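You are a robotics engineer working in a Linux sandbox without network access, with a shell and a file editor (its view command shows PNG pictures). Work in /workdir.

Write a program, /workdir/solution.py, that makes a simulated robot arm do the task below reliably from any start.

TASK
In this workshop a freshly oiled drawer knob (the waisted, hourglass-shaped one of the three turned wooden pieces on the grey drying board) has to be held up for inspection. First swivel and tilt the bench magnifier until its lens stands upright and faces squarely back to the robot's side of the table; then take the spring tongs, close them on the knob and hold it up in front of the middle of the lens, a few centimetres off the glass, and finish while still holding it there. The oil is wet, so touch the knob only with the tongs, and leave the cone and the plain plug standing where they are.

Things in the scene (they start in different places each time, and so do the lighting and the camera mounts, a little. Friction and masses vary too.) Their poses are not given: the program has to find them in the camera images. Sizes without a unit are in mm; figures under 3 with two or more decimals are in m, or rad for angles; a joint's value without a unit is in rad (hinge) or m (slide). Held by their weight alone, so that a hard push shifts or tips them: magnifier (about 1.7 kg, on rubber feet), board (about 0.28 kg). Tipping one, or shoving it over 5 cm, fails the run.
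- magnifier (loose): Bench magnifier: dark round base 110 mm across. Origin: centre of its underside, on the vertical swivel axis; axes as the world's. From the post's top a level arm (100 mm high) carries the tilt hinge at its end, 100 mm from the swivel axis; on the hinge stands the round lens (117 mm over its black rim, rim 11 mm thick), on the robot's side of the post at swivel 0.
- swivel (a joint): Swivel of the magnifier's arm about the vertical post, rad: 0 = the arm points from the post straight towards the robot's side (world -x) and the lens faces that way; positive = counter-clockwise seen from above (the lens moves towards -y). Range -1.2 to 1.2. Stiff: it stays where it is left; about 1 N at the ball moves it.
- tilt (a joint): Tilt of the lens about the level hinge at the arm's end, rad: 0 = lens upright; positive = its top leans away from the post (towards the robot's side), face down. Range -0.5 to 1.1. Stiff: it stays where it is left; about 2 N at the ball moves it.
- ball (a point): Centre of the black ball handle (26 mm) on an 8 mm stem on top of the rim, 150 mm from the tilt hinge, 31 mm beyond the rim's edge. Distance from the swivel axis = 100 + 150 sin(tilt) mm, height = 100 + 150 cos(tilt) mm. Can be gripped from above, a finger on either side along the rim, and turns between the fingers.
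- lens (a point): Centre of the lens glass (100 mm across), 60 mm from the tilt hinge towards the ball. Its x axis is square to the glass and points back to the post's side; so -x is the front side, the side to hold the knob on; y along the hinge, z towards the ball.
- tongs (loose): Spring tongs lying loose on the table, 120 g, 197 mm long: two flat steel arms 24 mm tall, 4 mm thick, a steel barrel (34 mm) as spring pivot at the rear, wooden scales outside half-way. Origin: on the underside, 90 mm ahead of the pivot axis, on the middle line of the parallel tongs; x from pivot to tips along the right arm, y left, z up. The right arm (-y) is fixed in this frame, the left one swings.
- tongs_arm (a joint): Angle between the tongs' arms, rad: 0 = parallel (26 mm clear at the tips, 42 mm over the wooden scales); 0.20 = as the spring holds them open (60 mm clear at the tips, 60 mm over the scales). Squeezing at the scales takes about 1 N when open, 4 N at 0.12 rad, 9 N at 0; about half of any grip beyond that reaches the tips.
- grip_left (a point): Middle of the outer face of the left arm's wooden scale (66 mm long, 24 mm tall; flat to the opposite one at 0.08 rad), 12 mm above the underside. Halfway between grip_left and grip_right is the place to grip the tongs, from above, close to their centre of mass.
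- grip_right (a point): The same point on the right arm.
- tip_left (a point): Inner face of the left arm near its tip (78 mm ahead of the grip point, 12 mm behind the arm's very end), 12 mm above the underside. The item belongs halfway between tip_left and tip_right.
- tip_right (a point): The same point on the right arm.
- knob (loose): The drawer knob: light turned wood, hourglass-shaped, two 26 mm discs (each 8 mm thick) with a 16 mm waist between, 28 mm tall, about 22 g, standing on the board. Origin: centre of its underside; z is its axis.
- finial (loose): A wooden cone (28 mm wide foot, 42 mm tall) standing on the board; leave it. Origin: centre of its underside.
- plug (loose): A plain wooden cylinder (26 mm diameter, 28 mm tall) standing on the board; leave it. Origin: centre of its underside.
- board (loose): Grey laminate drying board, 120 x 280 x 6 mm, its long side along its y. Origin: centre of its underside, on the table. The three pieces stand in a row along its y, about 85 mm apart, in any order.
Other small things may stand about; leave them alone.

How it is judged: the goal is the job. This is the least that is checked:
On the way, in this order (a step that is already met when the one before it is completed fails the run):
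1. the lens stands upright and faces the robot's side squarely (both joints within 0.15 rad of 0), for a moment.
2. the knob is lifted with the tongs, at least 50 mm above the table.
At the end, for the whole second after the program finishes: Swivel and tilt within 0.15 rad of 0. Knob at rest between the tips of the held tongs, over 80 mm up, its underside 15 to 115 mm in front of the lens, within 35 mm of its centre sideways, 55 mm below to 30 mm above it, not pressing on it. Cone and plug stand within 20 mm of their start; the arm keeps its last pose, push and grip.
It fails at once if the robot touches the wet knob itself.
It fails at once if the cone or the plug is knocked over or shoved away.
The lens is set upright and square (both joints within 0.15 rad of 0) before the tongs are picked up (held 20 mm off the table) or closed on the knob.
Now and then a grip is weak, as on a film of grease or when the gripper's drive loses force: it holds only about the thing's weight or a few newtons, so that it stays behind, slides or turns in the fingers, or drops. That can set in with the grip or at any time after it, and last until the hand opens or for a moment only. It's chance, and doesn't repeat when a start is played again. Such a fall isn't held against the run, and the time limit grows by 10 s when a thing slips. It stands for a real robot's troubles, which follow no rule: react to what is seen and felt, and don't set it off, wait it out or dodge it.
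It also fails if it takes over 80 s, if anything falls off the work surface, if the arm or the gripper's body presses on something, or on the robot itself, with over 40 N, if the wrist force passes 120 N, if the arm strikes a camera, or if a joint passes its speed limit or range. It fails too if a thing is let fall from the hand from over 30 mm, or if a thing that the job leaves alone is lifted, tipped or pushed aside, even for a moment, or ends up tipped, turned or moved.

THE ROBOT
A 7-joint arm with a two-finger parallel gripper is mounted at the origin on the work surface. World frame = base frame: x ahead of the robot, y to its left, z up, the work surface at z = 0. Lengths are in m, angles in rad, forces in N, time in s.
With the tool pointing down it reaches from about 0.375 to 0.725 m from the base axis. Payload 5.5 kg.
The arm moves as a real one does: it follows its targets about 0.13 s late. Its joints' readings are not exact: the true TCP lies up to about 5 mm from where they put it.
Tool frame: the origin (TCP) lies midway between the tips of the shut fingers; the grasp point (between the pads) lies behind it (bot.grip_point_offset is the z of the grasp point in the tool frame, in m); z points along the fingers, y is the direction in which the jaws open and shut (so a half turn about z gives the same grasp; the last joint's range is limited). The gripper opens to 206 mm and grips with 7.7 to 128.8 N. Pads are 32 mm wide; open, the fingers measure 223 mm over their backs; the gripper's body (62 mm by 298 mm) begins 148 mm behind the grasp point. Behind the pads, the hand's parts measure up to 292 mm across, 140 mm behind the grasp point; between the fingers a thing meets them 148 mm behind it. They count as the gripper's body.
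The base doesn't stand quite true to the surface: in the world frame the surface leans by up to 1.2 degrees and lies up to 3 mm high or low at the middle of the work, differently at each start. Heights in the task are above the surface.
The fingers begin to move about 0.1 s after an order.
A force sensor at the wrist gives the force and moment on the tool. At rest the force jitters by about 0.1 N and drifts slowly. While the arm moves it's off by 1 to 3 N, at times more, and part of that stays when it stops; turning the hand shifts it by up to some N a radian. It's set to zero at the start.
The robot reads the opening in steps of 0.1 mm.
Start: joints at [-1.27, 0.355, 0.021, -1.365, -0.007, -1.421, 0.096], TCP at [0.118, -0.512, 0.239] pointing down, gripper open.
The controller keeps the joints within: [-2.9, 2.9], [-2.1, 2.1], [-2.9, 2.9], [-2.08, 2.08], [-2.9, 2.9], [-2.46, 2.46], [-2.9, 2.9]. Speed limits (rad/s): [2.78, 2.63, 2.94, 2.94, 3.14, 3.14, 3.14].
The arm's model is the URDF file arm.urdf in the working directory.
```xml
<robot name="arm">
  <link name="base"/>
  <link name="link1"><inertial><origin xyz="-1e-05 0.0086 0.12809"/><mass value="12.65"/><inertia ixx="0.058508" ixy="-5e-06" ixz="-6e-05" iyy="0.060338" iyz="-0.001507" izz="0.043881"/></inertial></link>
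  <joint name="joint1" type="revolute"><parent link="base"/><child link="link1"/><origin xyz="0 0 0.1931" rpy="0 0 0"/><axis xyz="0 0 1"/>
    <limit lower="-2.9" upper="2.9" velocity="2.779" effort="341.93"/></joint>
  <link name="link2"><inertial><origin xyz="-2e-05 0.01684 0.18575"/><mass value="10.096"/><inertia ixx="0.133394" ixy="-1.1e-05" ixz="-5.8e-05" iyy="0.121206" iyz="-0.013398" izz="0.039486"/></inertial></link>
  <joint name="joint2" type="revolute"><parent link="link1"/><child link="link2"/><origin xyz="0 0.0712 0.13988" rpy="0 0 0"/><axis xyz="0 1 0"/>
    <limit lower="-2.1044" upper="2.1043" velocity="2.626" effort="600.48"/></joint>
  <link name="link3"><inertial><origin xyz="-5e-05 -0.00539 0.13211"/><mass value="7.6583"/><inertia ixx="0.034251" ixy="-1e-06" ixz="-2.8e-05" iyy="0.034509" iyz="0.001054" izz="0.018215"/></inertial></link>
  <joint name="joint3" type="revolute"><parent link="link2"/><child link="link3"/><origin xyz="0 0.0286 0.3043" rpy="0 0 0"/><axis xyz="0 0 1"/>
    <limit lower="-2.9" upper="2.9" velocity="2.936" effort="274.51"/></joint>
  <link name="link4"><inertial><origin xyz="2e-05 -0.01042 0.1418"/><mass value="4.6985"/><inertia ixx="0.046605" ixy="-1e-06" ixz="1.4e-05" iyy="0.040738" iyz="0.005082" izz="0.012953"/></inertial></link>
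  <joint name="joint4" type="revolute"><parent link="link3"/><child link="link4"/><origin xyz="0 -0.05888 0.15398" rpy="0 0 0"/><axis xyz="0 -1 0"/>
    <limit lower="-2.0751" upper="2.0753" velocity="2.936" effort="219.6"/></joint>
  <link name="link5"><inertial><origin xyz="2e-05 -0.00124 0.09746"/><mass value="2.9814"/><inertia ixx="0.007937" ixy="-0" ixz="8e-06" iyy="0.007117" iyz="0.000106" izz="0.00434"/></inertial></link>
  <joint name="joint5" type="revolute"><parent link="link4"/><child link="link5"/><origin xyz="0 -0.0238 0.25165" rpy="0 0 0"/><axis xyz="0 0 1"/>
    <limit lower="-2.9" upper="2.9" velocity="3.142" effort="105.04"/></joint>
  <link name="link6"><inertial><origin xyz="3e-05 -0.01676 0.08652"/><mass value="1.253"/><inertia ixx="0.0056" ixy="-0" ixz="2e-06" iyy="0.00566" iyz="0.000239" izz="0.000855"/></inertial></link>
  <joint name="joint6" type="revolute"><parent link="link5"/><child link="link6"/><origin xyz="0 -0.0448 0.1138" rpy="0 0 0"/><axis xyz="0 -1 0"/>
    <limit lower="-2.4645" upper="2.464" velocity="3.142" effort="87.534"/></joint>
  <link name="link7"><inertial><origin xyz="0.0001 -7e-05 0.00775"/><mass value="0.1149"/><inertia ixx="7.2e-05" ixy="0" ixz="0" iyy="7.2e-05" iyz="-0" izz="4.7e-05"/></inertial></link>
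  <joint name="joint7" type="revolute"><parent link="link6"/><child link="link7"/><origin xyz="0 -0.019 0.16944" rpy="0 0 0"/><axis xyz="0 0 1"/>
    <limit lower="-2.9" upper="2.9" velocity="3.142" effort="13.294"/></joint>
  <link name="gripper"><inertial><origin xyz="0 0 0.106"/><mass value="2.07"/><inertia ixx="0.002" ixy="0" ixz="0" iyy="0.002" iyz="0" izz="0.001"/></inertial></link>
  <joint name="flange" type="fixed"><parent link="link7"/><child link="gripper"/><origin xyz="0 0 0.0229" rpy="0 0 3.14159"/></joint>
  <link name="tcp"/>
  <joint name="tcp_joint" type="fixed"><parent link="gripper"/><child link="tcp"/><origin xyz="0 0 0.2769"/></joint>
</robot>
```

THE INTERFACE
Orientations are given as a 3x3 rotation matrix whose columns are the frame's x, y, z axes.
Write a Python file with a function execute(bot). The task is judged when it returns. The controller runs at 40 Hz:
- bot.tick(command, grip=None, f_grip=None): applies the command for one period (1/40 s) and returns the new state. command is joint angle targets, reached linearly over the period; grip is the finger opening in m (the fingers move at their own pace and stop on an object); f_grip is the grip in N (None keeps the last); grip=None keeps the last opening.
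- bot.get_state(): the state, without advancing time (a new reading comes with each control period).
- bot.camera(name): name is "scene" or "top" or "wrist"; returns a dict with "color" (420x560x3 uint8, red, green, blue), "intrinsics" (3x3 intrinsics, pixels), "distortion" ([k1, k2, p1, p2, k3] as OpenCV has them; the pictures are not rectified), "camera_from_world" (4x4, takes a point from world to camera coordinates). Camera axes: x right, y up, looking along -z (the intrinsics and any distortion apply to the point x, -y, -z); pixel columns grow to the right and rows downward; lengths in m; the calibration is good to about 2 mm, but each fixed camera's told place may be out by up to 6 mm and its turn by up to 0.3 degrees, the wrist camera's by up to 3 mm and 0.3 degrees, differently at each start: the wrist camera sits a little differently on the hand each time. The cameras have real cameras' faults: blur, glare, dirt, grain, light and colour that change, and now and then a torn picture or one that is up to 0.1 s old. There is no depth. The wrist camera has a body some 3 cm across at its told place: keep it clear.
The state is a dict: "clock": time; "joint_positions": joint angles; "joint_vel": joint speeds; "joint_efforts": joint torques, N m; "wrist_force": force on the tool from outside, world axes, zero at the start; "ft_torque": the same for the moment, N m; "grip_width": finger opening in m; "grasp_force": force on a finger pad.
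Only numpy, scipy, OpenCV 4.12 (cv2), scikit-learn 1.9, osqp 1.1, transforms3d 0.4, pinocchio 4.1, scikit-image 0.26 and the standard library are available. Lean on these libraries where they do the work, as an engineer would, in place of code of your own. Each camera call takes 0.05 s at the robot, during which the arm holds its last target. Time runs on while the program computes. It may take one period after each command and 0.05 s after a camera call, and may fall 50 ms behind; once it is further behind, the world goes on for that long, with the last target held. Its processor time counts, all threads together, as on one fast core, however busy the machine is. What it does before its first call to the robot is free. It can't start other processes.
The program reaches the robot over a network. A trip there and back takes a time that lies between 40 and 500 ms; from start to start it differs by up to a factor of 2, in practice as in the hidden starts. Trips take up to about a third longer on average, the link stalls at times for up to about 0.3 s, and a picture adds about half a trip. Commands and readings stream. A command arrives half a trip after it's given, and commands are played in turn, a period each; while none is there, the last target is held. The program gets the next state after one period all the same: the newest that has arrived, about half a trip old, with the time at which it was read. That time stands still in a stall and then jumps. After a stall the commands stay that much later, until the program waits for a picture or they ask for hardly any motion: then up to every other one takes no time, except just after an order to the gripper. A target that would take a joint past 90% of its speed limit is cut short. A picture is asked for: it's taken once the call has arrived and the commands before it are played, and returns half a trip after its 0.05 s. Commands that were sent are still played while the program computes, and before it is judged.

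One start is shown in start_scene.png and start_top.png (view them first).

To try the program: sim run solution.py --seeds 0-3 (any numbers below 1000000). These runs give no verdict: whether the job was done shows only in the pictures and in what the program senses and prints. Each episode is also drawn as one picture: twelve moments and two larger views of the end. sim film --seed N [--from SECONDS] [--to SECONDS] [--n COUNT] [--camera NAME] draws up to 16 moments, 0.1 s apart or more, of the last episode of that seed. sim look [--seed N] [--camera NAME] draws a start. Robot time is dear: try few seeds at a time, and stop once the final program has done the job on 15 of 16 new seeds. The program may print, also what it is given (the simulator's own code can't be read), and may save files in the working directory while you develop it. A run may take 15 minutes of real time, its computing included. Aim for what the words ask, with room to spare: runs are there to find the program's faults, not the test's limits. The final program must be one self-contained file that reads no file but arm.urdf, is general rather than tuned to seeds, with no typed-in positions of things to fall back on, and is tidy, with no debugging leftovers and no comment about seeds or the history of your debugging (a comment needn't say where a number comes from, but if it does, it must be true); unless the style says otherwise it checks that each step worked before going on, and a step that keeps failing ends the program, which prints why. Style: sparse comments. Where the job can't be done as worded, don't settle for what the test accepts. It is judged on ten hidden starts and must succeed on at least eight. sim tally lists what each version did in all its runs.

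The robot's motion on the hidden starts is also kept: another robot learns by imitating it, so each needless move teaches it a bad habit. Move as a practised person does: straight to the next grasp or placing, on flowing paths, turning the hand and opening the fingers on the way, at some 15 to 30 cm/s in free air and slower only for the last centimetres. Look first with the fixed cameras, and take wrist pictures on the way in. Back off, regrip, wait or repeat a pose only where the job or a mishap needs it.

View /workdir/start_scene.png

View /workdir/start_top.png

```bash
cd /workdir; ls -la; sim --help; sim run --help; sim look --help; sim film --help; nproc; python3 --version
```

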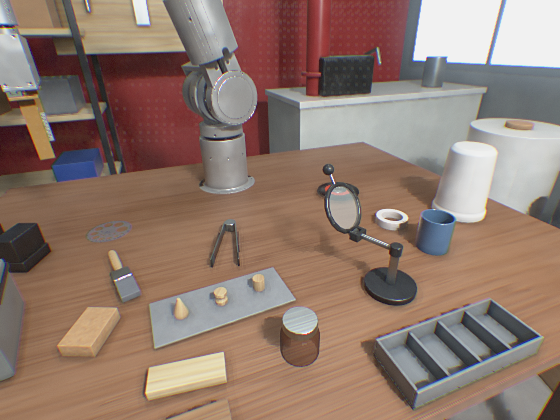

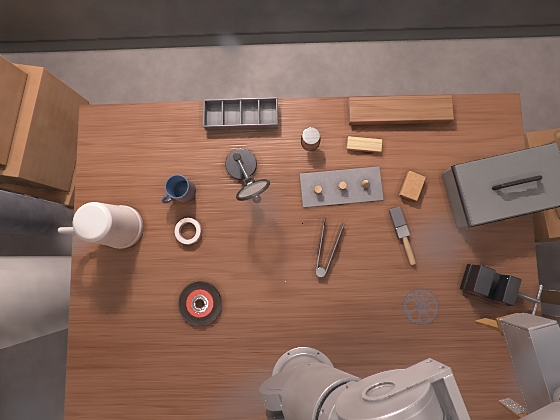

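```text
total 628
drwxr-xr-x  3 agent agent   4096 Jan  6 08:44 .
drwxr-xr-x 23 root  root    4096 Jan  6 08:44 ..
-rw-r--r--  1 agent agent   3490 Jan  1  1970 arm.urdf
drwxr-xr-x  2 agent agent   4096 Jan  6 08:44 pics
-rw-r--r--  1 agent agent 338854 Jan  1  1970 start_scene.png
-rw-r--r--  1 agent agent 283213 Jan  1  1970 start_top.png
usage: sim [-h] {run,look,film,tally} ...

positional arguments:
  {run,look,film,tally}

options:
  -h, --help            show this help message and exit
usage: sim run [-h] [--seeds SEEDS] [--film] program

positional arguments:
  program

options:
  -h, --help     show this help message and exit
  --seeds SEEDS
  --film
usage: sim look [-h] [--seed SEED] [--camera CAMERA]

options:
  -h, --help       show this help message and exit
  --seed SEED
  --camera CAMERA
usage: sim film [-h] [--seed SEED] [--from START] [--to STOP] [--n N]
                [--camera CAMERA]

options:
  -h, --help       show this help message and exit
  --seed SEED
  --from START
  --to STOP
  --n N
  --camera CAMERA
4
Python 3.13.15
```

```bash
cd /workdir; ls pics; for s in 1 2 3 4 5 6; do sim look --seed $s --camera top; sim look --seed $s --camera scene; done; sim look --seed 1 --camera wrist; ls pics; sim tally
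```

```bash
cd /workdir; mkdir -p dev data; cat > dev/cap.py <<'E'
import numpy as np, pickle, time, os
def execute(bot):
    np.set_printoptions(precision=4,suppress=True)
    s=bot.get_state(); print(s); print(bot.grip_point_offset, [a for a in dir(bot) if not a.startswith('_')])
    out={'state':s}
    for n in ['scene','top','wrist']:
        c=bot.camera(n); out[n]=c
        print(n,{k:v for k,v in c.items() if k!='color'}, bot.get_state()['clock'])
    i=len([f for f in os.listdir('data') if f.startswith('cap')])
    pickle.dump(out,open('data/cap%d_%d.pkl'%(i,os.getpid()),'wb'))
E
sim run dev/cap.py --seeds 0-0; ls data pics
```

```text
picture: /workdir/pics/look_1.png
picture: /workdir/pics/look_2.png
picture: /workdir/pics/look_3.png
picture: /workdir/pics/look_4.png
picture: /workdir/pics/look_5.png
picture: /workdir/pics/look_6.png
picture: /workdir/pics/look_7.png
picture: /workdir/pics/look_8.png
picture: /workdir/pics/look_9.png
picture: /workdir/pics/look_10.png
picture: /workdir/pics/look_11.png
picture: /workdir/pics/look_12.png
picture: /workdir/pics/look_13.png
look_1.png
look_10.png
look_11.png
look_12.png
look_13.png
look_2.png
look_3.png
look_4.png
look_5.png
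look_6.png
look_7.png
look_8.png
look_9.png
no runs yet
```

```text
seed 0: ran (1.92 s)
  peaks (forces smoothed over 0.04 s; joint_speed as a share of its limit): {'wrist_N': 0.06, 'joint_speed': 0.0}
  printed:
    {'clock': 0.0, 'joint_positions': array([-1.2705,  0.3552,  0.0213, -1.3659, -0.0073, -1.4215,  0.0955]), 'joint_vel': array([-0.0019, -0.0008, -0.0016,  0.0002,  0.001 ,  0.0029,  0.0003]), 'joint_efforts': array([ -0.3772, -63.2954,  -3.5904,  28.8728,  -2.1727,   0.0169,
             0.0181]), 'wrist_force': array([0., 0., 0.]), 'ft_torque': array([-0.0016, -0.001 , -0.0024]), 'grasp_force': 0.0, 'grip_width': 0.205579}
    -0.0115 ['IKError', 'camera', 'get_state', 'grip_point_offset', 'tick']
    scene {'intrinsics': array([[320.4075,   0.    , 281.2413],
           [  0.    , 320.4513, 205.6675],
           [  0.    ,   0.    ,   1.    ]]), 'distortion': array([-0.033 ,  0.0374,  0.0003, -0.0001, -0.013 ]), 'camera_from_world': array([[ 0.3204,  0.9472,  0.0154, -0.1914],
           [-0.4287,  0.1305,  0.894 ,  0.0857],
           [ 0.8447, -0.293 ,  0.4479, -1.2416],
           [ 0.    ,  0.    ,  0.    ,  1.    ]])} 0.15
    top {'intrinsics': array([[377.475 ,   0.    , 287.9408],
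           [  0.    , 377.0667, 210.025 ],
           [  0.    ,   0.    ,   1.    ]]), 'distortion': array([-0.0546,  0.0641,  0.0003, -0.    , -0.0207]), 'camera_from_world': array([[-0.0073, -0.9999, -0.0091,  0.0107],
           [ 0.9932, -0.0083,  0.1158, -0.5609],
           [-0.1158, -0.0082,  0.9932, -1.2403],
           [ 0.    ,  0.    ,  0.    ,  1.    ]])} 0.375
    wrist {'intrinsics': array([[378.35 ,   0.   , 280.375],
           [  0.   , 378.175, 209.85 ],
           [  0.   ,   0.   ,   1.   ]]), 'distortion': array([-0.028 ,  0.0185,  0.    ,  0.    ,  0.    ]), 'camera_from_world': array([[-0.9745, -0.2243,  0.0006,  0.0179],
           [ 0.2199, -0.9559, -0.1946, -0.4894],
           [ 0.0442, -0.1895,  0.9809, -0.6016],
           [ 0.    ,  0.    ,  0.    ,  1.    ]])} 0.5667
1 run
data:
cap0_1718.pkl

pics:
look_1.png
look_10.png
look_11.png
look_12.png
look_13.png
look_2.png
look_3.png
look_4.png
look_5.png
look_6.png
look_7.png
look_8.png
look_9.png
```

```bash
cd /workdir; python3 -c "
import cv2,numpy as np
im=[cv2.imread(f'pics/look_{i}.png') for i in range(1,14)]
print([i.shape for i in im])
cv2.imwrite('data/m1.png',np.vstack([np.hstack(im[0:6:2]),np.hstack(im[1:6:2])]))
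cv2.imwrite('data/m2.png',np.vstack([np.hstack(im[6:12:2]),np.hstack(im[7:12:2])]))
"
```

View /workdir/data/m1.png

View /workdir/data/m2.png

View /workdir/pics/look_13.png

```text
[(420, 560, 3), (420, 560, 3), (420, 560, 3), (420, 560, 3), (420, 560, 3), (420, 560, 3), (420, 560, 3), (420, 560, 3), (420, 560, 3), (420, 560, 3), (420, 560, 3), (420, 560, 3), (420, 560, 3)]
```

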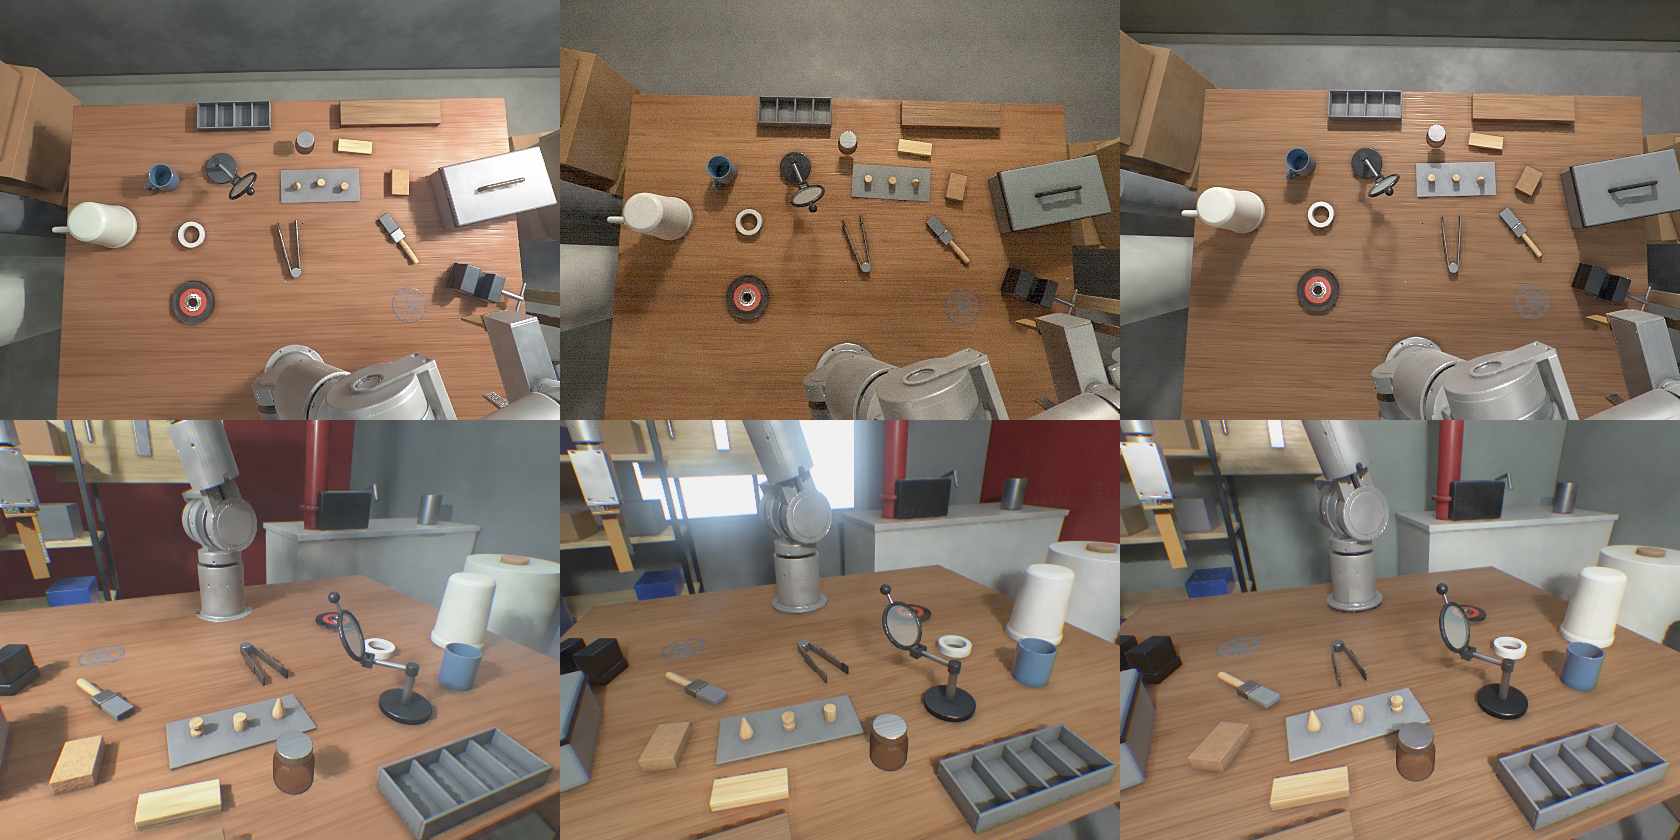

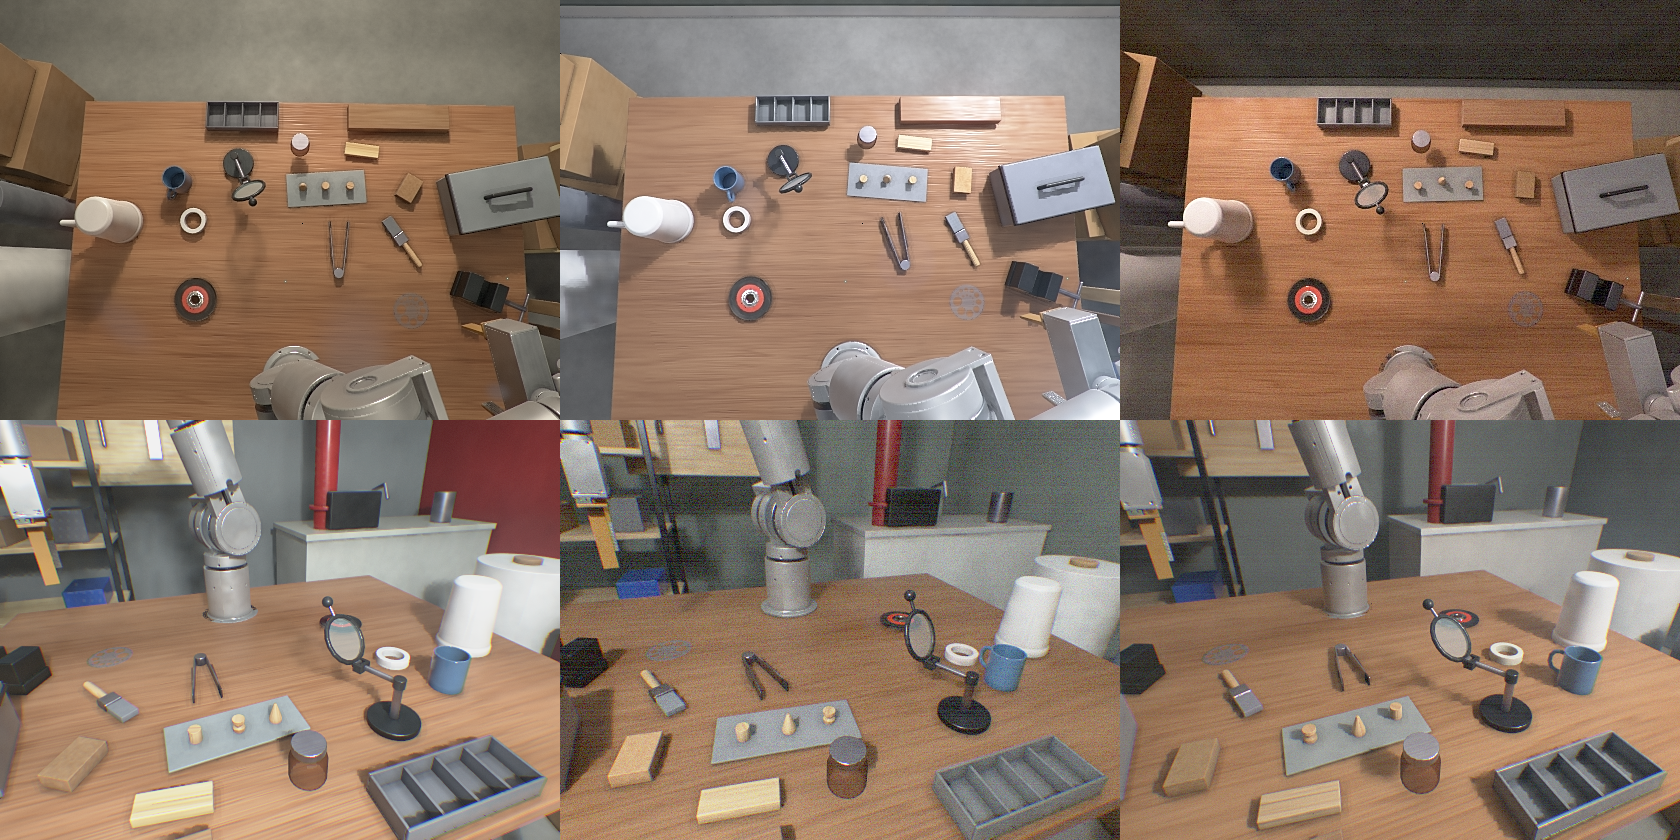

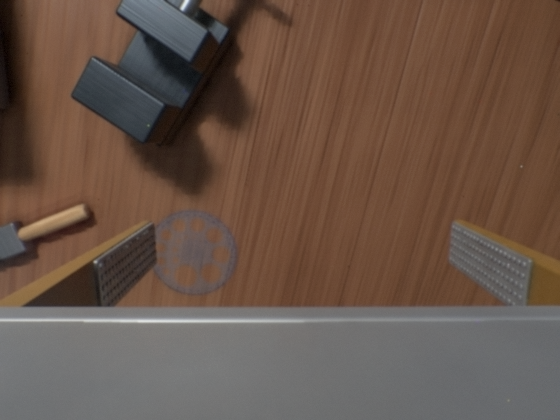

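```bash
cd /workdir; cat > dev/kin.py <<'E'
import numpy as np, pinocchio as pin
M=pin.buildModelFromUrdf('arm.urdf'); D=M.createData(); F=M.getFrameId('tcp')
def fk(q):
    pin.framesForwardKinematics(M,D,np.asarray(q)); return D.oMf[F].homogeneous.copy()
def down(yaw):
    c,s=np.cos(yaw),np.sin(yaw); return np.array([[-c,-s,0],[-s,c,0],[0,0,-1.]])
E
python3 - <<'E'
import sys; sys.path.insert(0,'dev')
from kin import *
import pickle,glob
np.set_printoptions(precision=4,suppress=True)
d=pickle.load(open(glob.glob('data/cap0*')[0],'rb'))
T=fk(d['state']['joint_positions']); print(T)
print(np.linalg.inv(T)@np.linalg.inv(d['wrist']['camera_from_world']))
for n in ['top','scene']: print(np.linalg.inv(d[n]['camera_from_world']))
import cv2
c=d['top']
def back(u,v,z):
    p=cv2.undistortPoints(np.array([[[u,v]]],float),c['intrinsics'],c['distortion'])[0,0]
    W=np.linalg.inv(c['camera_from_world']); r=W[:3,:3]@[p[0],-p[1],-1]; return W[:3,3]+r*(z-W[2,3])/r[2]
print(back(241,163,0.01),back(342,187,0.0),back(321,271,.024),back(310,137,.08),back(178,187,.09),back(188,231,0.02))
cv2.imwrite('data/t.png',d['top']['color'][...,::-1])
E
```

```text
[[ 0.2239 -0.9746 -0.0002  0.1175]
 [-0.9746 -0.2239  0.0009 -0.5113]
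 [-0.001  -0.0001 -1.      0.2381]
 [ 0.      0.      0.      1.    ]]
[[ 0.0004  0.9811  0.1937  0.0723]
 [ 1.     -0.0003 -0.0007 -0.0184]
 [-0.0006  0.1937 -0.9811 -0.2569]
 [ 0.      0.      0.      1.    ]]
[[-0.0073  0.9932 -0.1158  0.4135]
 [-0.9999 -0.0083 -0.0082 -0.0041]
 [-0.0091  0.1158  0.9932  1.2969]
 [ 0.      0.      0.      1.    ]]
[[ 0.3204 -0.4287  0.8447  1.1469]
 [ 0.9472  0.1305 -0.293  -0.1937]
 [ 0.0154  0.894   0.4479  0.4824]
 [ 0.      0.      0.      1.    ]]
[0.7305 0.1693 0.01  ] [ 0.644  -0.1824  0.    ] [ 0.3561 -0.1024  0.024 ] [ 0.7997 -0.0693  0.08  ] [0.6331 0.3643 0.09  ] [0.4933 0.3472 0.02  ]
```

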